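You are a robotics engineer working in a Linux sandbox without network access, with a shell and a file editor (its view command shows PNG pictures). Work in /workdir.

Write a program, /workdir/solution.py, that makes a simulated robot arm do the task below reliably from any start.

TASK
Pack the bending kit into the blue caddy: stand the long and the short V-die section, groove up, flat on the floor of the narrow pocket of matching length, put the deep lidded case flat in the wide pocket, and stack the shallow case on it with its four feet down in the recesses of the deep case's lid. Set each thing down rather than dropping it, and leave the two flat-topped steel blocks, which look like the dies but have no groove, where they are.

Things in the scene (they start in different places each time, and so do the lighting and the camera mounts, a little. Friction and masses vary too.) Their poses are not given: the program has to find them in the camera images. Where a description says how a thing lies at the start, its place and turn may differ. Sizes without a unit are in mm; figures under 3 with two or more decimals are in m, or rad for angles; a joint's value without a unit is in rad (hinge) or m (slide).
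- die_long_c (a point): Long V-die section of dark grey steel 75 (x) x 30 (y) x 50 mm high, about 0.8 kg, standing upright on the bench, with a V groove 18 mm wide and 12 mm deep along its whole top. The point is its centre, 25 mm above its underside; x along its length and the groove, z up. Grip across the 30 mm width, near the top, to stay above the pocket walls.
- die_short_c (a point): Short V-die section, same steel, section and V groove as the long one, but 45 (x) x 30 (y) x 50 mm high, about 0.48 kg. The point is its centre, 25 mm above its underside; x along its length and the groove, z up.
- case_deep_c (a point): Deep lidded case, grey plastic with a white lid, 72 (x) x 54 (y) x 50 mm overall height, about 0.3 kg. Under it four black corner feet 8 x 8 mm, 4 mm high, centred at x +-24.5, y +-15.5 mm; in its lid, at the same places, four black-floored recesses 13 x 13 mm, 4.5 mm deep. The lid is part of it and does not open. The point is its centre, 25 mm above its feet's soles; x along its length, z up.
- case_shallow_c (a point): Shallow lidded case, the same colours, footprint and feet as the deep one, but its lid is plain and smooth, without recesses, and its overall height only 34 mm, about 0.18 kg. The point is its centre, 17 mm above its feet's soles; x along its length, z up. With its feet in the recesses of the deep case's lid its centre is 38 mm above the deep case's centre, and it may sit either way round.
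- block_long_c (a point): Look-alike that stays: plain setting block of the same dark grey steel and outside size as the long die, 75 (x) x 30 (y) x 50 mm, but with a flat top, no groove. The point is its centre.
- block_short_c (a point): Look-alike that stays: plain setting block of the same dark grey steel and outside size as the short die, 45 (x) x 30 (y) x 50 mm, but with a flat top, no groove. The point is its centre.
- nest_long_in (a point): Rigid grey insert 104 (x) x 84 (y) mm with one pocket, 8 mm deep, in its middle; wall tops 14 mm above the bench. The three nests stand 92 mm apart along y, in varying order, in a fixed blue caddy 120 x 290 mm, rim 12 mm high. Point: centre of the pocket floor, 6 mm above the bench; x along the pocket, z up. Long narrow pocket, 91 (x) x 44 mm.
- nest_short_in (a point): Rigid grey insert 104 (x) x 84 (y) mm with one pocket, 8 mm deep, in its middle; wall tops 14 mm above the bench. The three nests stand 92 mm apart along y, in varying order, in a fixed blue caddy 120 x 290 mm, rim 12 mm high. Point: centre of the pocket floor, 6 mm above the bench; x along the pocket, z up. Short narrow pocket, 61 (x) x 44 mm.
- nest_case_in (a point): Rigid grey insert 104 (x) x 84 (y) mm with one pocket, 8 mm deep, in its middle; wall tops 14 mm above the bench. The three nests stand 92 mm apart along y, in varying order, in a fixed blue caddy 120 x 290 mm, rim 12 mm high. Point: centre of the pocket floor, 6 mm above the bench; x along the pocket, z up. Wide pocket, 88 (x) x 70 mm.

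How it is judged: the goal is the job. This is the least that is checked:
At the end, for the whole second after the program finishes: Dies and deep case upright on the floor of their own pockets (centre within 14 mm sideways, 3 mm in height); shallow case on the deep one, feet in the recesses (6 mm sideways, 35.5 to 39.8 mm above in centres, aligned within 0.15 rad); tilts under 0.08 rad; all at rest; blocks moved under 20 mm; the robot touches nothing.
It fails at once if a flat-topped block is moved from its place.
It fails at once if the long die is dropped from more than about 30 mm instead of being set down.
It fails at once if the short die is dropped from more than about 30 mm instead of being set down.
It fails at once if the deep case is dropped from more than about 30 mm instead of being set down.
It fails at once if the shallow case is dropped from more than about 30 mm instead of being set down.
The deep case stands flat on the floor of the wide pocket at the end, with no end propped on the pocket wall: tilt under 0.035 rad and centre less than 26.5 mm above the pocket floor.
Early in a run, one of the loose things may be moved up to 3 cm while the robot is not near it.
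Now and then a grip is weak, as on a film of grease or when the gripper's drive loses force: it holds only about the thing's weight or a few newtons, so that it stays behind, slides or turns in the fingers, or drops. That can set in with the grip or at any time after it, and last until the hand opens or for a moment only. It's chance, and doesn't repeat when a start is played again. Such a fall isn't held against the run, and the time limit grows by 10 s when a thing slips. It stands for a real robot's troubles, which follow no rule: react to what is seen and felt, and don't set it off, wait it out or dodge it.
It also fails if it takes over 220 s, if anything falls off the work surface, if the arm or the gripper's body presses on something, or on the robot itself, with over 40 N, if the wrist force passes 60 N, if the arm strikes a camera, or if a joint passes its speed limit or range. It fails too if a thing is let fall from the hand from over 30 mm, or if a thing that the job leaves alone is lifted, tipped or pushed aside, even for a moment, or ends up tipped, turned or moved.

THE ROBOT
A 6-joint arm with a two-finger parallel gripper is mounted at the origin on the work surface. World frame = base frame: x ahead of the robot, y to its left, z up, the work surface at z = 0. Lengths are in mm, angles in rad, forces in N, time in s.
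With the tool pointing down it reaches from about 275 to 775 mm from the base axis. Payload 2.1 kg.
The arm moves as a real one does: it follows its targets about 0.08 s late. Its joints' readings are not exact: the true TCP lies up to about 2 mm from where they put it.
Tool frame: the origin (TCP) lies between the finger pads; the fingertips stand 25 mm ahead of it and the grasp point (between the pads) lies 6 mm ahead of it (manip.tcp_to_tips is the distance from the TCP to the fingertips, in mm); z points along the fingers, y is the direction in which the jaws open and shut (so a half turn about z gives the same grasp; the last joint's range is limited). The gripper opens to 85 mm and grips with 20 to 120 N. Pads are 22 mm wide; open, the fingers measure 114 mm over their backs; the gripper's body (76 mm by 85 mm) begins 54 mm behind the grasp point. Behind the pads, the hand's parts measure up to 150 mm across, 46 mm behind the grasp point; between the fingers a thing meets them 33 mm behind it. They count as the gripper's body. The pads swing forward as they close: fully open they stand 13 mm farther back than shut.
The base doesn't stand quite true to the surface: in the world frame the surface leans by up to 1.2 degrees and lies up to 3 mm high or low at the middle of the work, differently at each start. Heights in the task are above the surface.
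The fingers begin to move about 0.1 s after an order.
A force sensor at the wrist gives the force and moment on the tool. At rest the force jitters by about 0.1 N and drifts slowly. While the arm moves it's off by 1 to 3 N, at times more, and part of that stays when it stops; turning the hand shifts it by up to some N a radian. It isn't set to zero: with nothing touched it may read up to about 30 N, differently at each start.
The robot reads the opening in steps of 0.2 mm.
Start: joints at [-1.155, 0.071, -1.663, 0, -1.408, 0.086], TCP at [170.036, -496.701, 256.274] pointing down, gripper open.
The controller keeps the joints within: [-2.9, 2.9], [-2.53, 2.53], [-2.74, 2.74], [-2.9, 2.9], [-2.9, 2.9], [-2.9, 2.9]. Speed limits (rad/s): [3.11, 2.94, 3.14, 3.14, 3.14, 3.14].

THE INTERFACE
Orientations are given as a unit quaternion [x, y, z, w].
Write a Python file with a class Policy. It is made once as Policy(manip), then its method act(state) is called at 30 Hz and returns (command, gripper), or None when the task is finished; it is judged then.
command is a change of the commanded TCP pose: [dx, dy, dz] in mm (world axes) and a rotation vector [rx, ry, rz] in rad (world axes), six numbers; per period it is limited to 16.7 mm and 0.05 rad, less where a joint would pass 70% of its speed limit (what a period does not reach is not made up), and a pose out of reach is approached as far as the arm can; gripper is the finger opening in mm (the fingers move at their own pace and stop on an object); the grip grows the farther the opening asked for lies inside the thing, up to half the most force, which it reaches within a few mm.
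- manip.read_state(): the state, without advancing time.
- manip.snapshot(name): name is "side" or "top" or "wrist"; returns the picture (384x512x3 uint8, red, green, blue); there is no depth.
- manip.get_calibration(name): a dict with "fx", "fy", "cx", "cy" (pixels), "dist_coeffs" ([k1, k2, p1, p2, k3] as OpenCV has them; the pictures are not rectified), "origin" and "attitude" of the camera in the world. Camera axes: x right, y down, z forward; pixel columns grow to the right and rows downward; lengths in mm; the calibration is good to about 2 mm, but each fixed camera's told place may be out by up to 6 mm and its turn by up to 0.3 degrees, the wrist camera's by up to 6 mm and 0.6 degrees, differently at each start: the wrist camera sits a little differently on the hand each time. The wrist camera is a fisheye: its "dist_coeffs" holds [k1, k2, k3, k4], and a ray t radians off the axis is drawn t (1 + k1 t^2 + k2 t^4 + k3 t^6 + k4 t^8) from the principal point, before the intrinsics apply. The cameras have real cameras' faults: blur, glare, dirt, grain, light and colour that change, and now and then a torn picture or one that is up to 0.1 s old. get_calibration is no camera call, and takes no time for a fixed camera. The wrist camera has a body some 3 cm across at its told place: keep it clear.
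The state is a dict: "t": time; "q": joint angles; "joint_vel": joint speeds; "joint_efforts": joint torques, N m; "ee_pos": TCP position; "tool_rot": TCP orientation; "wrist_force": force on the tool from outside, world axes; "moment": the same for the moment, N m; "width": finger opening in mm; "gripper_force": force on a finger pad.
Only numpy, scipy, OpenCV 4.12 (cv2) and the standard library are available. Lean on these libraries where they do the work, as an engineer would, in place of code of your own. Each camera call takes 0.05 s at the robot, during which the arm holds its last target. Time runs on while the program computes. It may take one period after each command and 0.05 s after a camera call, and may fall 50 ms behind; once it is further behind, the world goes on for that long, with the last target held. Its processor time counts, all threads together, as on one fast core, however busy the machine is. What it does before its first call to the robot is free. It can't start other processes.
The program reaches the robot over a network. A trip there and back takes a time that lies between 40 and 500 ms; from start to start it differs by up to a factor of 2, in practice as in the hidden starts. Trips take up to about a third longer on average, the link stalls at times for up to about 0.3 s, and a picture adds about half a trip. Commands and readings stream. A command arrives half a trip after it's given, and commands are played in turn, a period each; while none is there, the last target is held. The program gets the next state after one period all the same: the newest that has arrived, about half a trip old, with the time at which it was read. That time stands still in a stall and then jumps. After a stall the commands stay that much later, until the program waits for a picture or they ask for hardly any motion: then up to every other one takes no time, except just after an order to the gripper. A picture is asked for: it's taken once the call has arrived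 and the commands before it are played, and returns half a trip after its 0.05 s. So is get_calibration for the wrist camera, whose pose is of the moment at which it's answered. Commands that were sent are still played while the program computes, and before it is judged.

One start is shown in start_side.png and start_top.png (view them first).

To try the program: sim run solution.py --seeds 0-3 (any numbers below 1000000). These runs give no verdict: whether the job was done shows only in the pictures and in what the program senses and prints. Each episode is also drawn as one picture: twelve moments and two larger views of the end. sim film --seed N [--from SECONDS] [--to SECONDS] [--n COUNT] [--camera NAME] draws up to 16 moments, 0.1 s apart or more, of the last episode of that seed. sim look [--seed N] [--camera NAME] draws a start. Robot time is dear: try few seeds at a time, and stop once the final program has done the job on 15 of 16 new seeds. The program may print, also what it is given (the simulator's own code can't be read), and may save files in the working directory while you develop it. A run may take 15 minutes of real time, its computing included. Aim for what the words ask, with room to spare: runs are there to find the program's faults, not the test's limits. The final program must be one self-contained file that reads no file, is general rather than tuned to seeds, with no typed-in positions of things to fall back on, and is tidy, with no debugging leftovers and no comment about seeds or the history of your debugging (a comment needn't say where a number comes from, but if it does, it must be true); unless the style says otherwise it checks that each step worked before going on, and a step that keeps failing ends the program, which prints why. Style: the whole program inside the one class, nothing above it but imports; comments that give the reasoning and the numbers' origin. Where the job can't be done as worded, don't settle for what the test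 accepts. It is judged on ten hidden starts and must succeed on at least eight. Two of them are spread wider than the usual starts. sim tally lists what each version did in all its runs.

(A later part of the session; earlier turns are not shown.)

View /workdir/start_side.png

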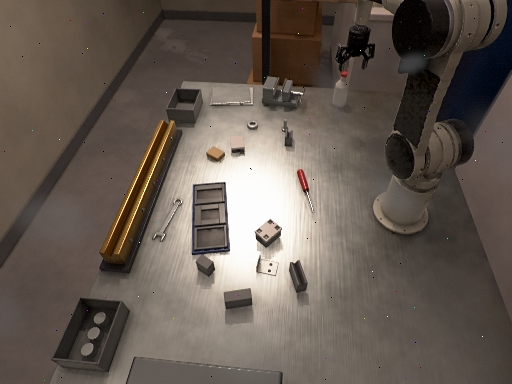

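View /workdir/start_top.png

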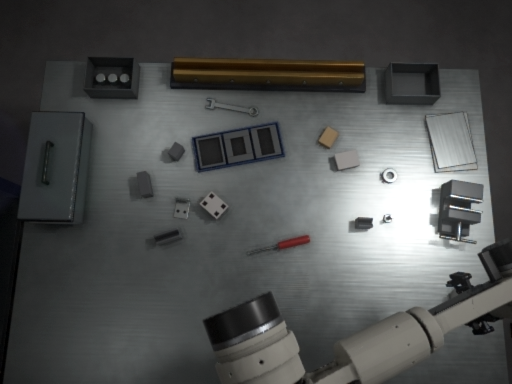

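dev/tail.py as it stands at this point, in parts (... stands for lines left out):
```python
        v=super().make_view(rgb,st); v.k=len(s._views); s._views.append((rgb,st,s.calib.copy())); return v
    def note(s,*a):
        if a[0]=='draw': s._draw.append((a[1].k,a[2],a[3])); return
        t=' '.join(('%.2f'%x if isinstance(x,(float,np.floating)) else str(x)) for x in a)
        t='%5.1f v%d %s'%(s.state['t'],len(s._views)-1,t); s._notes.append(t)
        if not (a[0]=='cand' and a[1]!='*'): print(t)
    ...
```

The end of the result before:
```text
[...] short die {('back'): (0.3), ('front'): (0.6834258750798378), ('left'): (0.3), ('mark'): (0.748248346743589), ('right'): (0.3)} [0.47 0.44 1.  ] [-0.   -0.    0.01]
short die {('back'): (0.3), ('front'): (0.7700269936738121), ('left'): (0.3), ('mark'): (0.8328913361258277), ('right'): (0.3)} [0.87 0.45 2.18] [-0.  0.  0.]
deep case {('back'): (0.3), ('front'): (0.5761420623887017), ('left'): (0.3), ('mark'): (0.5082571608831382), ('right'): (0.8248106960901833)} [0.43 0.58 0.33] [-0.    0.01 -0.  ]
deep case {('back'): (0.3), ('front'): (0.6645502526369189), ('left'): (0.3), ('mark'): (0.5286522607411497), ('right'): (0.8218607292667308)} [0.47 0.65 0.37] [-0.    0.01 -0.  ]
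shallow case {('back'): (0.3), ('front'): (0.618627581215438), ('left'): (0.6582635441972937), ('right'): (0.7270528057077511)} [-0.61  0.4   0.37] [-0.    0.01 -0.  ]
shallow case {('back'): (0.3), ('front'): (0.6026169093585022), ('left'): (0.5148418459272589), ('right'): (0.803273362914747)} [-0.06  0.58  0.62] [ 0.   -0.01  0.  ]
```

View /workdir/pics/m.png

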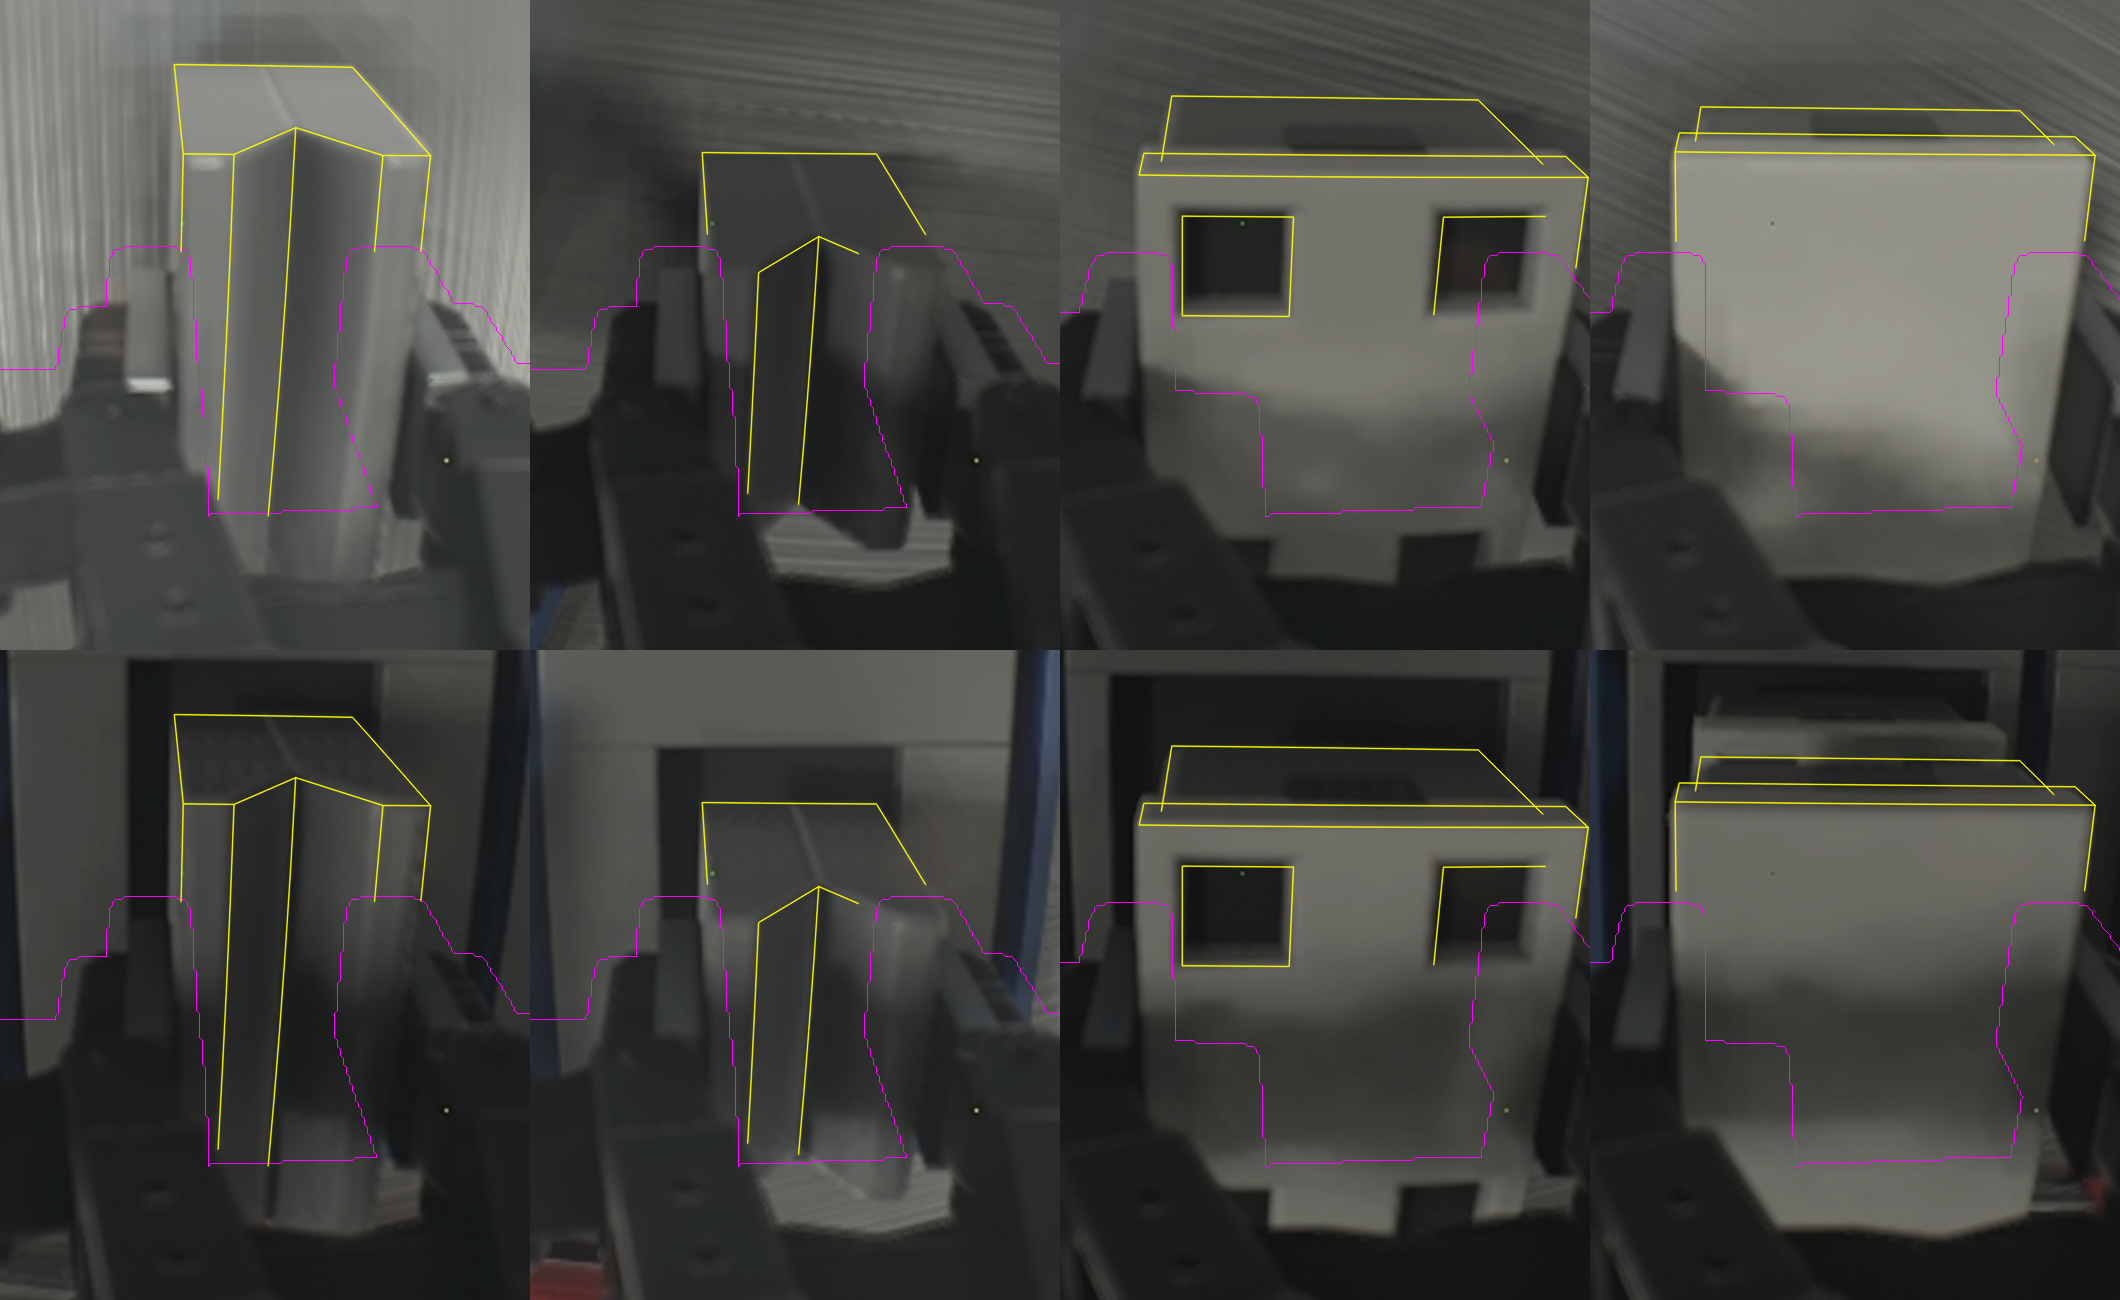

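```bash
cd /workdir; python3 - <<'E'
s=open('solution.py').read()
a=s.index("    def job(self)"); b=s.index("    # ------------------------------------------------------------------ motion")
s=s[:a]+'''    def job(self):
        self.start(self.manip.get_calibration("wrist"), self.manip.read_state())
        yield from self.survey_caddy()
        yield from self.survey_parts()
        for name in self.ORDER:
            yield from self.pack(name)
        self.say("done")

    def survey_caddy(self):
        views = []
        for x, y in ((480, 0), (420, 120), (560, -120)):
            yield from self.move(self.hand((x, y, 330), 0))
            views.append((yield from self.look(6)))
            self.find_caddy(views)
            self.close_ups = []
            for dx, z, yaw in ((0, 190, 1.57), (-30, 110, 0), (0, 190, -1.57)):
                yield from self.move(self.hand(self.caddy[:3, 3] + (dx, 0, z), yaw))
                self.close_ups.append((yield from self.look()))
            if self.calibrate():
                return
        raise self.Failed("cannot find the caddy")

    def survey_parts(self):
        for rows, columns in (((360, 560), (-330, -110, 110, 330)), ((330, 600), (-400, -200, 0, 200, 400))):
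            views = list(self.close_ups)
            for x, ys in zip(rows, (columns, columns[::-1])):
                for y in ys:
                    yield from self.move(self.hand((x, y, 270), 0))
                    views.append((yield from self.look(6)))
            self.find_parts(views)
            missing = [name for name in self.ORDER if name not in self.where]
            if not missing:
                return
        raise self.Failed(f"cannot find the {missing[0]}")

    def goal(self, name):
        if name == "shallow case":
            return self.upright(self.where["deep case"], self.where["deep case"][2, 3] + 38)
        return self.caddy @ self.pose((0, 92 * (self.nests.index(name) - 1), 6 + 25))

    def pack(self, name):
        for attempt in range(6):
            yield from self.locate(name)
            if self.in_place(name):
                self.packed.add(name)
                self.say(f"{name} is in place")
                return
            if self.where[name][2, 2] < 0.8:
                raise self.Failed(f"the {name} has fallen over")
            try:
                yield from self.pick(name)
                yield from self.place(name)
            except self.Slipped as event:
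                self.say(f"{name} {event}")
        raise self.Failed(f"the {name} is not in place")

    def in_place(self, name):
        off = np.linalg.inv(self.goal(name)) @ self.where[name]
        self.note("in_place", name, off[:3, 3], np.arccos(min(off[2, 2], 1)), self.yaw_of(off))
        lx, ly, _ = self.SIZE[name]
        if name == "shallow case":
            corner, room = (24.5, 15.5), (24.5 + 3.5, 15.5 + 3.5)
        else:
            corner, room = (lx / 2, ly / 2), np.array(self.POCKET[name]) / 2 + 1
        reach = np.abs(off[:2, 3]) + np.abs(off[:2, :2]) @ corner
        return (reach < room).all() and abs(off[2, 3]) < 2.3 and off[2, 2] > np.cos(0.04)

    def locate(self, name):
        T = self.where[name]
        yaw = self.nearest_yaw(self.yaw_of(T), T[:3, 3])
        above = self.hand((*T[:2, 3], self.top(name, T) + 50), yaw)
        stops = [above @ self.pose((-55, 25, -60)), above]
        if np.linalg.norm(self.commanded()[:2, 3] - T[:2, 3]) < 30:
            yield from self.move(self.raised(self.commanded(), max(above[2, 3] - self.commanded()[2, 3], 0)))
            stops.reverse()
        self.opening = 85.0
        views = []
        for stop in stops:
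            yield from self.move(stop)
            views.append((yield from self.look()))
        score, found = self.identify(views, name, T, 60, self.RESTS[:1])
        self.note("locate", name, score, found[:3, 3], found[:3, 3] - T[:3, 3], self.support(views, self.models[name], found))
        if score < self.SURE:
            for dx, dy in ((-20, -80), (-100, 0), (-20, 80)):
                yield from self.move(self.hand((T[0, 3] + dx, T[1, 3] + dy, 190), 0))
                views.append((yield from self.look()))
            score, found = self.identify(views, name, T, 130, self.RESTS)
            self.note("search", name, score, found[:3, 3], found[2, :3], self.support(views, self.models[name], found))
        for view in views:
            self.note("draw", view, name, found)
        if score < self.FOUND:
            raise self.Failed(f"cannot find the {name}")
        self.where[name] = found

    def pick(self, name):
        T = self.where[name]
        lx, ly, lz = self.SIZE[name]
        depth = min(28, lz - 13)
        if abs(self.nearest_yaw(self.yaw_of(T), T[:3, 3]) - self.yaw_of(T)) > 1:
            T = T @ self.pose(r=(0, 0, np.pi))
        grasp = T @ self.pose((0, 0, lz / 2 - depth + self.tip(ly))) @ self.DOWN
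        self.opening = ly + 12.0
        yield from self.move(grasp @ self.pose((0, 0, -depth - 12)))
        yield from self.fingers(ly + 12)
        yield from self.move(grasp, 120)
        yield from self.wait(6)
        yield from self.fingers(ly - 8)
        self.note("gripped", self.state["width"], self.state["gripper_force"], self.state["wrist_force"])
        if abs(self.state["width"] - ly) > 4:
            yield from self.fingers(ly + 12)
            raise self.Slipped("was not gripped")
        self.grip = Record(name=name, width=ly, pose=np.linalg.inv(self.current()) @ T)
        yield from self.carry(self.move(self.raised(grasp, 12), 50))
        if (yield from self.check_grip()):
            yield from self.set_down(grasp, 12)
            raise self.Slipped("slid in the fingers and was put back")

    def place(self, name):
        goal, held = self.goal(name), self.grip.pose
        goal = min((goal @ self.pose(r=(0, 0, a)) for a in (0, np.pi)), key=lambda G: abs(self.yaw_of(G @ np.linalg.inv(held))))
        target = goal @ np.linalg.inv(held)
        half = self.SIZE[name][2] / 2
        height = max(70 + half, goal[2, 3] + 26)
        yield from self.carry(self.move(self.raised(self.commanded(), max(height - (self.commanded() @ held)[2, 3], 0)), 200))
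        yield from self.carry(self.move(self.raised(target, height - goal[2, 3]), 300))
        yield from self.carry(self.move(self.raised(target, 26), 150))
        lowest = target[2, 3]
        if (yield from self.check_grip()):
            target = goal @ np.linalg.inv(self.grip.pose)
            yield from self.carry(self.move(self.raised(target, 15), 50))
        yield from self.set_down(target, target[2, 3] - lowest)

    def carry(self, motion):
        for command in motion:
            yield command
            self.still_held()

    def still_held(self):
        if self.state["width"] < self.grip.width - 4:
            name = self.grip.name
            self.where[name] = self.upright(self.current() @ self.grip.pose, self.SIZE[name][2] / 2)
            self.note("lost", self.current()[:3, 3])
            raise self.Slipped("fell from the fingers")

    def check_grip(self):
        view = yield from self.look()
        self.still_held()
        name, held = self.grip.name, self.grip.pose
        model, tool = self.part_model(name, 13), np.linalg.inv(self.bench) @ view.tool
        view.free = self.hand_mask(view.width, held[2, 3] - self.SIZE[name][2] / 2)
        tries = [tool @ self.pose((0, 0, 10 + slide), (0, turn, 0)) @ self.pose((0, 0, -10)) @ held
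                 for slide in (0, 4, 8, 13, 19) for turn in (0, -0.12, 0.12, -0.27, 0.27, -0.45, 0.45)]
        ranked = sorted(tries, key=lambda T: -self.score([view], model, T))
        same = self.fit([view], model, tries[0], (0.5, 0.5, 0.5, 0.005, 0.005, 0.01), tool[:3, :3])
        fits = [self.fit([view], model, T, (3, 0.7, 4, 0.005, 0.08, 0.01), tool[:3, :3]) for T in ranked[:4]]
        best = max(fits, key=lambda T: self.score([view], model, T))
        change = np.linalg.inv(tries[0]) @ best
        moved = np.linalg.norm(change[:3, 3]) > 3.5 or change[2, 2] < np.cos(0.06)
        gain = self.score([view], model, best) - self.score([view], model, same)
        self.note("in_hand", name, self.score([view], model, same), gain, change[:3, 3], Rot.from_matrix(change[:3, :3]).as_rotvec(), self.state["gripper_force"], self.state["wrist_force"])
        self.note("draw", view, name, best)
        if moved and gain > 0.08:
            self.grip.pose = np.linalg.inv(tool) @ best
            return True
        return False

    def set_down(self, target, spare):
        free = self.state["wrist_force"][2]
        lag = self.commanded()[2, 3] - self.current()[2, 3]
        z, lowest = self.commanded()[2, 3], target[2, 3] - spare - 3
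        start = self.commanded()
        touched = False
        while not touched and z > lowest:
            now = self.current()[2, 3] + lag
            lead = np.clip(z - target[2, 3], 1.2, 2.8)
            z -= np.clip(z - (now - lead), 0.015, 0.35)
            yield from self.carry(self.step(self.raised(start, z - start[2, 3])))
            if self.state["wrist_force"][2] - free > 5:
                yield from self.wait(3)
                self.sync()
                touched = self.state["wrist_force"][2] - free > 4
                self.note("touch", self.current()[:3, 3] - target[:3, 3], z - target[2, 3], self.state["wrist_force"][2] - free)
        self.note("down", touched, self.current()[:3, 3] - target[:3, 3])
        self.where[self.grip.name] = self.current() @ self.grip.pose
        yield from self.move(self.raised(start, max(z, self.current()[2, 3] - 0.6) - start[2, 3]), 10)
        yield from self.fingers(self.grip.width + 12)

'''+s[b:]
s=s.replace('''    FOUND = 0.42
''','''    FOUND, SURE = 0.45, 0.52
    RESTS = ((0, 0, 0), (np.pi / 2, 0, 0), (0, np.pi / 2, 0), (np.pi, 0, 0))

    class Slipped(Exception):
        """The grip did not hold; the part has to be found and picked again."""
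''').replace("        self.where = {}\n","        self.where = {}\n        self.packed = set()\n")
s=s.replace('''    def hand_mask(self, width):
''','''    def hand_mask(self, width, level=np.inf):
''').replace('''            px = self.project(self.apply(np.linalg.inv(self.mount), np.array(list(itertools.product(*box)), float)))
''','''            corners = np.minimum(list(itertools.product(*box)), (np.inf, np.inf, level))
            px = self.project(self.apply(np.linalg.inv(self.mount), corners))
''').replace("((-13, 13), (-43, 43), (-70, -48))","((-9, 9), (-43, 43), (-70, -48))").replace("((-16, 16), (s * min(w, 15), s * (w + 10)), (tip - 75, tip - 48))","((-15, 15), (s * min(w, 15), s * (w + 10)), (tip - 75, tip - 48))")
s=s.replace("np.r_[a, b][:, 2].max() - 0.1","np.r_[a, b][:, 2].max() - 2.5")
a=s.index("    def search(self"); b=s.index("    def find_caddy")
s=s[:a]+'''    def search(self, views, name, box, count, others, turn=(0, 0, 0), floor=0):
        model, rest = self.models[name], self.pose(r=turn)
        height = self.top(name, rest) * 2
        rough = self.candidates(self.edge_map(views, floor + height, box, 2), model, self.raised(rest, floor + height / 2), np.arange(0, np.pi, np.pi / 36))
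        rough = list(itertools.islice((T for _, T in rough if not self.overlap(name, T, others)), count))
        if abs(rest[2, 2]) < 0.5:
            rough += [self.nudge(T, np.array([0, 0, 0, 0, 0, np.pi])) for T in rough]
        poses = [self.fit(views, model, T, (4, 4, 1.5, 0, 0, 0.1), reaches=(4, 2)) for T in rough]
        return [(self.score(views, model, T), T) for T in poses]

    def identify(self, views, name, guess, radius, rests):
        model, (x, y) = self.models[name], guess[:2, 3]
        box = (x - radius - 40, x + radius + 40, y - radius - 40, y + radius + 40)
        others = {n: T for n, T in self.where.items() if n != name and (n, name) != ("deep case", "shallow case")}
        floors = [0]
        if cv2.pointPolygonTest(self.outline("caddy", self.caddy), (x, y), True) > -radius:
            floors += [6, 14] + [54] * (name == "shallow case")
        found = [(self.score(views, model, guess), guess)]
        for turn, floor in itertools.product(rests, floors):
            found += self.search(views, name, box, 2, others, turn, floor)
        found.sort(key=lambda c: -c[0])
        results = []
        for T in [guess] + [T for _, T in found[:3]]:
            for sigma, penalty in (((3, 3, 2, 0.005, 0.005, 0.05), 0), ((3, 3, 4, 0.15, 0.15, 0.05), 0.04)):
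                T = self.fit(views, model, T, sigma)
                results.append((self.score(views, model, T) - penalty, T))
        return max(results, key=lambda c: c[0])

    def top(self, name, T):
        return T[2, 3] + np.abs(T[2, :3]) @ self.SIZE[name] / 2

'''+s[b:]
a=s.index("    def calibrate"); b=s.index("    def outline")
s=s[:a]+'''    def calibrate(self):
        views, (x, y) = self.close_ups, self.caddy[:2, 3]
        maps = [self.edge_map([view], 14, (x - 150, x + 150, y - 180, y + 180), 2) for view in views]
        yaws = self.yaw_of(self.caddy) + np.arange(-0.06, 0.07, 0.03)
        options = []
        for nests in itertools.permutations(self.POCKET):
            model = self.caddy_model(nests)
            poses = [self.fit([view], model, self.candidates(edges, model, np.eye(4), yaws)[0][1], (5, 5, 6, 0.02, 0.02, 0.03), reaches=(6, 4, 2))
                     for view, edges in zip(views, maps)]
            options.append((np.mean([self.score([view], model, T) for view, T in zip(views, poses)]), nests, model, poses))
        self.note("orders", np.array([o[0] for o in options]))
        _, self.nests, model, poses = max(options, key=lambda o: o[0])
        self.models["caddy"] = model
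        seen = [("caddy", m) for view, T in zip(views, poses) for m in self.measure_all([view], model, T, 2)]
        for scale in (3, 0.7):
            if seen:
                self.caddy = self.adjust(seen, {"caddy": self.caddy}, scale)["caddy"]
                seen = [("caddy", m) for m in self.measure_all(views, model, self.caddy, 2)]
        self.note("calib", self.calib[:3], np.degrees(self.calib[3:6]), self.calib[6], np.degrees(self.calib[7:]), self.score(views, model, self.caddy))
        if self.score(views, model, self.caddy) > 0.7:
            return True
        self.set_calibration(np.zeros(9))
        return False

'''+s[b:]
s=s.replace('''        self.calib = np.zeros(9)
        self.mount, self.bench = self.frames(self.calib)
''','''        self.set_calibration(np.zeros(9))

    def set_calibration(self, calib):
        self.calib = calib
        self.mount, self.bench = self.frames(calib)
''').replace('''        self.calib = x[:9] * sigma
        self.mount, self.bench = self.frames(self.calib)
''','''        self.set_calibration(x[:9] * sigma)
''')
s=s.replace('''        known = {"caddy": self.caddy}
        for group''','''        for reach in (4, 2):
            seen = [("caddy", m) for m in self.measure_all(views, self.models["caddy"], self.caddy, reach)]
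            self.caddy = self.adjust(seen, {"caddy": self.caddy}, reach / 3)["caddy"]
        known = {"caddy": self.caddy}
        for group''').replace("self.search(views, n, self.AREA, 10, lambda T: not self.overlap(n, T, known))","self.search(views, n, self.AREA, 10, known)")
s=s.replace('''        self.note("caddy", [b[0] for b in best])
        _, self.caddy, self.nests = max(best, key=lambda b: b[0])
        self.models["caddy"] = self.caddy_model(self.nests)
''','''        self.caddy = max(best, key=lambda b: b[0])[1]
''')
s=s.replace("*self.candidates(edges, self.caddy_model(nests), np.eye(4), np.arange(-np.pi, np.pi, 0.05))[0], nests))","*self.candidates(edges, self.caddy_model(nests), np.eye(4), np.arange(-np.pi / 2, np.pi / 2, 0.05))[0], nests))").replace('''            if nests < nests[::-1]:
                best.append''','''            best.append''')
open('solution.py','w').write(s)
t=open('dev/tail.py').read()
t=t.replace("else str(x))","else str(np.array(list(x.values()))) if isinstance(x,dict) else str(x))")
open('dev/tail.py','w').write(t)
E
sh dev/go.sh 10-13
```

```text
seed 10: ran (142.96 s, 8.69 s of it while the program computed)
  peaks (forces smoothed over 0.04 s; joint_speed as a share of its limit): {'wrist_N': 23.14, 'joint_speed': 0.57}
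  printed:
    RUN 4
     13.9 v3 orders [0.73 0.35 0.94 0.34 0.16 0.24]
     13.9 v3 calib [ 3.62 -4.48 -2.28] [0.05 0.22 0.11] -0.32 [0.42 0.64] 0.94
     32.3 v11 cand * deep case 0.75 [ 405.72 -461.29] 2.01 [0.7  0.66 0.8  0.92 0.68]
     32.3 v11 cand * shallow case 0.65 [349.79 362.46] 1.74 [0.76 0.81 0.53 0.56]
     32.3 v11 cand * long block 0.76 [ 424.31 -193.4 ] 0.13 [0.82 0.68 0.74 0.81]
     32.3 v11 cand * long die 0.65 [500.3  298.72] 2.17 [0.58 0.63 0.69 0.76 0.6 ]
     32.3 v11 cand * short die 0.65 [549.79 131.88] 0.47 [0.7  0.6  0.62 0.62 0.69]
     32.3 v11 cand * short block 0.62 [ 576.5 -390.6] 0.08 [0.48 0.61 0.67 0.77]
     32.3 v11 calib [ 3.17 -4.29 -2.45] [ 0.05  0.35 -0.02] -0.30 [0.34 0.59]
     42.2 v13 locate long die 0.75 [500.23 298.91  26.2 ] [0.12 0.09 1.2 ] [0.54 0.86 0.81 0.79 0.78]
     42.2 v13 in_place long die [-239.26  278.09   -4.8 ] 0.00 2.37
     45.1 v13 gripped 29.17 59.89 [ 6.26 31.31 15.06]
     46.7 v14 in_hand long die 0.56 0.01 [-0.34 -0.14 -1.19] [-0.    0.    0.01] 59.76 [ 5.72 31.58 10.32]
     50.8 v15 in_hand long die 0.62 0.01 [-0.11  0.33 -0.71] [-0. -0. -0.] 59.79 [ 6.06 31.47 10.6 ]
     59.3 v15 touch [0.13 0.01 0.2 ] -0.40 8.54
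     59.3 v15 down True [0.13 0.01 0.2 ]
     63.8 v17 locate long die 0.78 [676.72 -22.52  30.1 ] [-0.29  0.08 -1.1 ] [0.71 0.7  0.74 0.85 0.9 ]
     63.8 v17 in_place long die [-0.16  0.06 -0.9 ] 0.00 -3.14
     63.8 s  long die is in place
     68.0 v19 locate short die 0.65 [549.59 131.66  24.56] [-0.23 -0.17 -0.44] [0.72 0.76 0.45 0.77 0.61]
     68.0 v19 in_place short die [-156.4   216.64   -6.44] 0.00 0.68
     71.0 v19 gripped 29.17 59.36 [ 6.45 31.04 15.58]
     72.6 v20 in_hand short die 0.52 -0.00 [-0.11  0.06 -0.22] [-0.   -0.01 -0.  ] 59.43 [ 6.18 31.18 14.3 ]
     76.2 v21 in_hand short die 0.50 0.02 [-0.21 -0.07 -1.14] [ 0.   -0.01  0.01] 59.46 [ 5.5  31.69 13.92]
     85.7 v21 touch [ 0.27 -0.01 -1.1 ] -2.35 11.28
     85.7 v21 down True [ 0.27 -0.01 -1.1 ]
     90.2 v23 locate short die 0.79 [ 658.29 -112.79   29.42] [ 0.14 -0.14 -0.48] [0.68 0.69 0.9  0.87 0.84]
     90.2 v23 in_place short die [ 0.46 -0.07 -1.58] 0.00 0.00
     90.2 s  short die is in place
     94.9 v25 locate deep case 0.83 [ 404.77 -461.1    25.2 ] [-0.83  0.33  0.2 ] [0.68 0.87 0.9  0.9  0.82]
     94.9 v25 in_place deep case [-175.61 -577.25   -5.8 ] 0.00 2.21
     97.9 v25 gripped 53.11 63.13 [ 6.33 31.49 16.41]
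     99.5 v26 in_hand deep case 0.63 0.00 [0.31 0.   0.25] [ 0. -0. -0.] 63.22 [ 5.63 31.31 15.15]
    104.8 v27 in_hand deep case 0.67 0.00 [0.55 0.01 0.38] [-0. -0. -0.] 63.26 [ 6.18 31.48 15.64]
    113.8 v27 touch [ 0.24  0.04 -0.04] -1.25 11.75
    113.8 v27 down True [ 0.24  0.04 -0.04]
    118.5 v29 locate deep case 0.84 [696.37  67.05  31.53] [ 0.24 -0.4   0.56] [0.77 0.81 0.84 0.89 0.89]
    118.5 v29 in_place deep case [ 0.56 -0.24  0.53] 0.00 -3.14
    118.5 s  deep case is in place
    124.1 v31 locate shallow case 0.87 [349.82 362.37  17.11] [-0.03  0.07  0.11] [0.89 0.71 0.92 0.96]
    124.1 v31 in_place shallow case [ 399.65 -218.15  -52.41] 0.00 -1.19
    127.1 v31 gripped 52.92 62.86 [ 6.34 31.06 17.55]
    128.8 v32 in_hand shallow case 0.66 0.00 [ 0.36 -0.14  0.49] [-0.  0. -0.] 62.94 [ 6.27 31.78 16.82]
    132.9 v33 in_hand shallow case 0.52 0.09 [3.87 1.32 2.66] [-0.   -0.13  0.01] 62.99 [ 5.99 31.48 16.75]
    135.7 v33 touch [1.48 0.19 2.24] -0.61 21.23
    135.7 v33 down True [1.48 0.19 2.24]
    140.9 v35 locate shallow case 0.80 [693.76  66.15  68.35] [-4.17 -1.1  -3.42] [0.65 0.88 0.95 0.75]
    140.9 v35 in_place shallow case [ 2.37  1.41 -1.18] 0.00 -0.00
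    140.9 s  shallow case is in place
    140.9 s  done
seed 11: ran (136.39 s, 8.47 s of it while the program computed)
  peaks (forces smoothed over 0.04 s; joint_speed as a share of its limit): {'wrist_N': 20.61, 'joint_speed': 0.57}
  printed:
    RUN 1
     13.2 v3 orders [0.21 0.94 0.54 0.74 0.32 0.31]
     13.2 v3 calib [-0.98 -4.81 -4.5 ] [ 0.14 -0.34 -0.14] -0.99 [-0.4 -0.5] 0.95
     30.4 v11 cand * deep case 0.66 [ 528.96 -438.36] 1.71 [0.7  0.59 0.5  0.92 0.63]
     30.4 v11 cand * shallow case 0.60 [576.08 247.7 ] 1.40 [0.6  0.6  0.55 0.65]
     30.4 v11 cand * long block 0.75 [389.27 420.6 ] 2.72 [0.63 0.7  0.81 0.87]
     30.4 v11 cand * long die 0.62 [580.23 349.44] 2.67 [0.51 0.49 0.7  0.82 0.63]
     30.4 v11 cand * short die 0.64 [ 465.31 -356.8 ] 2.25 [0.72 0.79 0.4  0.69 0.67]
     30.4 v11 cand * short block 0.61 [ 520.96 -267.2 ] 2.89 [0.59 0.6  0.61 0.65]
     30.4 v11 calib [-0.57 -4.35 -4.78] [ 0.2  -0.41 -0.44] -1.08 [-0.4 -0.5]
     40.0 v13 locate long die 0.72 [580.06 348.96  24.87] [ 0.16 -0.02 -0.13] [0.7  0.85 0.72 0.68 0.64]
     40.0 v13 in_place long die [  8.33 472.92  -6.13] 0.00 2.95
     42.7 v13 gripped 28.98 59.95 [-14.08   8.99 -14.85]
     44.2 v14 in_hand long die 0.56 0.01 [-0.18  0.09 -1.07] [-0.   -0.01 -0.01] 59.72 [-14.47   8.97 -17.66]
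     48.8 v15 in_hand long die 0.55 -0.00 [ 0.18 -0.03  0.25] [-0.   -0.    0.01] 59.79 [-14.3    8.69 -17.56]
     56.3 v15 touch [ 0.34 -0.34 -0.5 ] -1.93 21.64
     56.3 v15 down True [ 0.34 -0.34 -0.5 ]
     60.6 v17 locate long die 0.72 [ 441.74 -103.92   31.22] [ 0.12 -0.35  0.72] [0.64 0.74 0.77 0.7  0.76]
     60.6 v17 in_place long die [ 0.66 -0.55  0.22] 0.00 3.14
     60.6 s  long die is in place
     64.7 v19 locate short die 0.75 [ 464.93 -356.52   24.19] [-0.68  0.19 -0.81] [0.64 0.82 0.8  0.72 0.79]
     64.7 v19 in_place short die [  92.81 -420.89   -6.81] 0.00 2.52
     67.5 v19 gripped 29.17 59.99 [-14.37   8.68 -14.05]
     68.9 v20 in_hand short die 0.50 0.00 [-0.08 -0.33  0.43] [ 0.   -0.01  0.  ] 59.91 [-14.37   9.01 -14.85]
     73.2 v21 in_hand short die 0.52 -0.00 [ 0.   -0.23  0.77] [ 0.   -0.01  0.  ] 59.74 [-14.31   8.74 -14.57]
     81.1 v21 touch [ 0.32 -0.21 -0.88] -2.47 21.07
     81.1 v21 down True [ 0.32 -0.21 -0.88]
     85.5 v23 locate short die 0.70 [492.59  73.15  31.49] [ 0.09 -0.25  1.37] [0.68 0.65 0.87 0.73 0.58]
     85.5 v23 in_place short die [ 0.55 -0.32  0.49] 0.00 -3.13
     85.5 s  short die is in place
     90.2 v25 locate deep case 0.85 [ 528.28 -438.4    26.02] [-0.81 -0.41  1.02] [0.74 0.9  0.85 0.88 0.87]
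     90.2 v25 in_place deep case [ 176.34 -390.05   -4.98] 0.00 1.99
     93.2 v25 gripped 52.92 63.19 [-14.94   9.04 -13.43]
     94.6 v26 in_hand deep case 0.53 -0.01 [-0.16 -0.03 -0.21] [ 0.  0. -0.] 63.21 [-14.6    9.25 -13.41]
     98.9 v27 in_hand deep case 0.62 0.01 [0.16 0.09 0.54] [0.   0.01 0.  ] 63.27 [-14.47   8.98 -13.44]
    105.7 v27 touch [ 0.2  -0.21  0.77] -0.61 22.79
    105.7 v27 down True [ 0.2  -0.21  0.77]
    110.1 v29 locate deep case 0.82 [466.95 -15.21  32.05] [ 0.03 -0.19  0.28] [0.73 0.74 0.88 0.9  0.89]
    110.1 v29 in_place deep case [ 0.35 -0.33  1.05] 0.00 0.00
    110.1 s  deep case is in place
    115.1 v31 locate shallow case 0.81 [576.38 247.04  16.09] [ 0.36 -0.26 -0.91] [0.92 0.58 0.91 0.9 ]
    115.1 v31 in_place shallow case [ 33.12 282.23 -53.96] 0.00 1.67
    118.0 v31 gripped 52.73 62.94 [-14.25   9.37 -12.42]
    119.4 v32 in_hand shallow case 0.57 0.05 [-0.34 -0.1   3.28] [-0.    0.15 -0.  ] 62.96 [-14.52   9.55 -13.01]
    123.2 v33 in_hand shallow case 0.59 0.00 [ 0.55 -0.17  1.42] [ 0.   -0.01 -0.  ] 62.98 [-14.04   9.06 -12.57]
    130.0 v33 down False [ 0.02 -0.2  -1.39]
    134.4 v35 locate shallow case 0.81 [467.21 -16.16  68.73] [ 0.22 -0.75  0.07] [0.64 0.86 0.87 0.9 ]
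    134.4 v35 in_place shallow case [ 0.51 -0.84 -1.32] 0.00 -3.14
    134.4 s  shallow case is in place
    134.4 s  done
seed 12: ran (133.87 s, 9.19 s of it while the program computed)
  peaks (forces smoothed over 0.04 s; joint_speed as a share of its limit): {'wrist_N': 19.64, 'joint_speed': 0.62}
  printed:
    RUN 3
     13.9 v3 orders [0.36 0.72 0.3  0.93 0.58 0.33]
     13.9 v3 calib [ 0.2  -1.17  4.31] [ 0.01  0.2  -0.02] 1.45 [-0.46 -0.66] 0.93
     32.3 v11 cand * deep case 0.68 [643.02 322.61] 2.27 [0.58 0.77 0.58 0.82 0.7 ]
     32.3 v11 cand * shallow case 0.66 [ 460.24 -332.93] 2.51 [0.63 0.79 0.74 0.51]
     32.3 v11 cand * long block 0.80 [ 568.33 -367.98] 2.67 [0.9  0.62 0.86 0.84]
     32.3 v11 cand * long die 0.64 [ 332.99 -344.3 ] 2.05 [0.72 0.53 0.64 0.69 0.63]
     32.3 v11 cand * short die 0.59 [425.3  307.09] 2.24 [0.61 0.58 0.67 0.72 0.41]
     32.3 v11 cand * short block 0.53 [511.64 402.21] 0.16 [0.62 0.53 0.51 0.5 ]
     32.3 v11 calib [ 0.17 -0.63  4.35] [ 0.09  0.27 -0.38] 1.26 [-0.4  -0.64]
     41.2 v13 locate long die 0.63 [ 331.9  -345.5    24.93] [-0.35 -0.61 -0.07] [0.7  0.51 0.76 0.76 0.48]
     41.2 v13 in_place long die [-148.38 -556.2    -6.07] 0.00 2.24
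     44.1 v13 gripped 29.17 59.43 [ 7.15 24.33 -9.16]
     45.6 v14 in_hand long die 0.52 -0.02 [-0.24 -0.9  -1.41] [-0.   -0.01  0.  ] 59.70 [  6.78  23.68 -14.05]
     50.9 v15 in_hand long die 0.52 0.13 [1.18 0.56 5.32] [-0. -0.  0.] 59.77 [  6.82  23.71 -13.9 ]
     52.6 v15 down False [ 0.02 -0.05  9.6 ]
     58.3 v17 locate long die 0.70 [581.96 172.19  31.69] [-0.83 -0.38 -8.91] [0.77 0.63 0.83 0.64 0.63]
     58.3 v17 in_place long die [-0.71 -0.58  0.69] 0.00 3.13
     58.3 s  long die is in place
     62.7 v19 locate short die 0.69 [424.81 307.09  24.18] [-0.42  0.1  -0.82] [0.64 0.78 0.86 0.74 0.48]
     62.7 v19 in_place short die [-180.53  286.19   -6.82] 0.00 2.44
     65.8 v19 gripped 29.17 59.35 [ 7.15 24.24 -9.43]
     67.3 v20 in_hand short die 0.59 -0.02 [-0.27 -0.39 -0.17] [0.   0.01 0.  ] 59.42 [  6.87  23.52 -10.37]
     71.3 v21 in_hand short die 0.50 0.01 [0.89 0.32 1.48] [-0.    0.    0.01] 59.47 [  7.06  24.   -11.15]
     79.8 v21 touch [ 0.1  -0.03  0.24] -0.89 14.24
     79.8 v21 down True [ 0.1  -0.03  0.24]
     84.5 v23 locate short die 0.72 [548.2   -8.49  30.98] [ 0.11 -0.4  -0.26] [0.8  0.73 0.86 0.56 0.69]
     84.5 v23 in_place short die [ 0.3  -0.38 -0.02] 0.00 3.14
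     84.5 s  short die is in place
     89.2 v25 locate deep case 0.81 [643.26 321.24  25.98] [ 0.29 -0.48  0.98] [0.57 0.89 0.91 0.81 0.91]
     89.2 v25 in_place deep case [ 31.31 249.38  -5.02] 0.00 2.46
     92.3 v25 gripped 53.11 63.23 [ 6.86 23.86 -8.89]
     93.8 v26 in_hand deep case 0.63 0.00 [ 0.09 -0.41 -0.04] [0.   0.01 0.  ] 63.24 [ 6.96 23.93 -9.19]
     97.4 v27 in_hand deep case 0.70 0.01 [ 0.33 -0.27  0.5 ] [ 0.  0. -0.] 63.29 [ 6.68 23.68 -8.42]
    105.5 v27 touch [ 0.09 -0.02  1.12] -0.19 17.85
    105.5 v27 down True [ 0.09 -0.02  1.12]
    110.1 v29 locate deep case 0.82 [565.35  81.89  31.45] [-0.12 -0.35 -0.67] [0.68 0.85 0.93 0.88 0.77]
    110.1 v29 in_place deep case [ 0.05 -0.38  0.45] 0.00 3.14
    110.1 s  deep case is in place
    115.0 v31 locate shallow case 0.86 [ 459.7  -333.34   16.87] [-0.4  -0.32 -0.13] [0.92 0.89 0.85 0.95]
    115.0 v31 in_place shallow case [ 23.59 427.81 -52.59] 0.06 -0.45
    118.0 v31 gripped 52.92 62.90 [ 7.12 24.02 -7.75]
    119.5 v32 in_hand shallow case 0.51 0.12 [ 0.03 -0.31  1.36] [ 0.   -0.04 -0.  ] 62.92 [ 7.16 24.31 -7.84]
    123.5 v33 in_hand shallow case 0.37 0.24 [ 1.75 -0.33 -0.09] [ 0.   -0.12 -0.  ] 62.94 [ 6.82 23.7  -7.49]
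    125.8 v33 down False [-0.01 -0.03  4.06]
    131.7 v35 locate shallow case 0.79 [564.09  81.9   68.91] [-1.25  0.03 -4.61] [0.89 0.58 0.84 0.92]
    131.7 v35 in_place shallow case [ 1.23  0.24 -0.55] 0.00 -3.14
    131.7 s  shallow case is in place
    131.7 s  done
seed 13: ran (143.64 s, 8.42 s of it while the program computed)
  peaks (forces smoothed over 0.04 s; joint_speed as a share of its limit): {'wrist_N': 11.66, 'joint_speed': 0.57}
  printed:
    RUN 2
     13.2 v3 orders [0.28 0.49 0.32 0.23 0.71 0.93]
     13.2 v3 calib [-2.25 -2.73  1.63] [-0.23 -0.27 -0.04] 0.75 [0.17 0.45] 0.93
     30.3 v11 cand * deep case 0.58 [517.58 456.01] 1.17 [0.57 0.52 0.48 0.78 0.59]
     30.3 v11 cand * shallow case 0.73 [637.75 237.34] 2.98 [0.81 0.92 0.68 0.56]
     30.3 v11 cand * long block 0.77 [ 408.01 -335.78] 3.00 [0.79 0.83 0.64 0.84]
     30.3 v11 cand * long die 0.69 [ 416.49 -241.9 ] 2.91 [0.61 0.88 0.48 0.84 0.76]
     30.3 v11 cand * short die 0.63 [379.24 306.37] 3.09 [0.56 0.73 0.63 0.69 0.56]
     30.3 v11 cand * short block 0.68 [412.92 365.7 ] 3.01 [0.55 0.59 0.8  0.8 ]
     30.3 v11 calib [-2.34 -2.88  1.78] [-0.31 -0.2  -0.34] 0.74 [0.28 0.42]
     38.0 v13 locate long die 0.72 [ 416.34 -242.18   24.91] [-0.21 -0.31 -0.09] [0.67 0.8  0.71 0.67 0.73]
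     38.0 v13 in_place long die [-190.22 -365.19   -6.09] 0.00 3.04
     40.8 v13 gripped 29.17 59.54 [-3.64 41.37  8.45]
     42.2 v14 in_hand long die 0.60 0.01 [-0.1  -0.24 -0.23] [-0.   -0.01  0.  ] 59.70 [-3.89 42.22  4.15]
     46.4 v15 in_hand long die 0.48 -0.00 [ 0.51 -0.05  0.8 ] [-0.  0. -0.] 59.78 [-3.84 42.18  4.41]
     53.8 v15 touch [ 0.12  0.02 -0.79] -1.74 15.51
     53.8 v15 down True [ 0.12  0.02 -0.79]
     57.9 v17 locate long die 0.64 [656.8   92.22  31.03] [ 0.42 -0.27  0.82] [0.53 0.68 0.62 0.71 0.68]
     57.9 v17 in_place long die [ 0.58 -0.16  0.03] 0.00 -0.01
     57.9 s  long die is in place
     62.1 v19 locate short die 0.74 [378.89 306.38  25.25] [-0.17 -0.19  0.25] [0.81 0.86 0.59 0.63 0.86]
     62.1 v19 in_place short die [-304.79  264.58   -5.75] 0.00 -3.04
     65.0 v19 gripped 29.17 59.35 [-4.32 41.85  8.68]
     66.4 v20 in_hand short die 0.50 0.01 [ 1.66 -0.13  1.14] [ 0.   -0.05  0.01] 59.41 [-3.91 41.65  7.5 ]
     70.5 v21 in_hand short die 0.50 0.04 [0.79 0.17 2.46] [-0. -0. -0.] 59.42 [-4.11 41.47  8.09]
     78.0 v21 touch [ 0.23 -0.   -0.95] -2.02 13.41
     78.0 v21 down True [ 0.23 -0.   -0.95]
     82.1 v23 locate short die 0.71 [643.73   1.24  30.58] [ 0.25 -0.15  0.53] [0.78 0.71 0.69 0.69 0.7 ]
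     82.1 v23 in_place short die [ 0.51 -0.08 -0.42] 0.00 -0.01
     82.1 s  short die is in place
     86.6 v25 locate deep case 0.85 [517.31 456.3   26.36] [-0.35  0.13  1.36] [0.9  0.75 0.84 0.9  0.85]
     86.6 v25 in_place deep case [-188.94  524.56   -4.64] 0.00 1.31
     89.4 v25 gripped 52.92 63.20 [-4.03 41.4   8.94]
     90.7 v26 in_hand deep case 0.70 0.01 [ 0.2  -0.    0.35] [0.   0.01 0.  ] 63.25 [-3.85 42.09  8.89]
     95.7 v27 in_hand deep case 0.62 0.01 [0.34 0.12 0.51] [-0. -0.  0.] 63.35 [-4.07 41.69  8.59]
    102.4 v27 touch [ 0.28 -0.02  0.4 ] -0.52 12.46
    102.4 v27 down True [ 0.28 -0.02  0.4 ]
    106.6 v29 locate deep case 0.82 [630.52 -89.83  31.22] [-0.02 -0.13 -0.18] [0.9  0.7  0.92 0.81 0.79]
    106.6 v29 in_place deep case [ 0.29 -0.1   0.22] 0.00 -0.00
    106.6 s  deep case is in place
    110.9 v31 locate shallow case 0.75 [637.06 237.41  15.38] [-0.93 -0.12 -1.62] [0.78 0.87 0.9  0.63]
    110.9 v31 in_place shallow case [-40.61 324.77 -53.84] 0.07 3.13
    113.6 v31 gripped 52.73 63.05 [-3.81 41.84 10.22]
    115.0 v32 in_hand shallow case 0.37 0.19 [0.26 0.02 0.83] [-0.   -0.06 -0.  ] 63.05 [-3.78 41.84 10.31]
    118.5 v32 touch [ 0.1  -0.06  0.08] -1.12 13.05
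    118.5 v32 down True [ 0.1  -0.06  0.08]
    119.3 s  shallow case slid in the fingers and was put back
    122.9 v34 locate shallow case 0.71 [637.68 236.94  15.9 ] [ 0.25 -0.28 -0.12] [0.57 0.87 0.93 0.54]
    122.9 v34 in_place shallow case [-39.92 324.41 -53.32] 0.00 3.13
    125.9 v34 gripped 52.73 62.92 [-4.09 41.8  10.02]
    127.2 v35 in_hand shallow case 0.54 0.00 [ 0.03 -0.38 -0.28] [ 0.   -0.01  0.  ] 62.92 [-3.88 41.36 10.49]
    130.6 v36 in_hand shallow case 0.53 0.02 [ 1.71 -0.09 -4.89] [ 0.   -0.25  0.  ] 62.95 [-4.25 41.9  10.23]
    137.6 v36 touch [ 0.32 -0.04 -1.7 ] -2.97 12.08
    137.6 v36 down True [ 0.32 -0.04 -1.7 ]
    141.7 v38 locate shallow case 0.80 [630.97 -90.2   68.22] [ 0.11 -0.32  0.7 ] [0.91 0.51 0.92 0.94]
    141.7 v38 in_place shallow case [ 0.5  -0.29 -1.  ] 0.00 0.00
    141.7 s  shallow case is in place
    141.7 s  done
seed 10 drawn, picture: /workdir/pics/film_11_10.png
seed 11 drawn, picture: /workdir/pics/film_11_11.png
seed 12 drawn, picture: /workdir/pics/film_11_12.png
seed 13 drawn, picture: /workdir/pics/film_11_13.png
4 run
```

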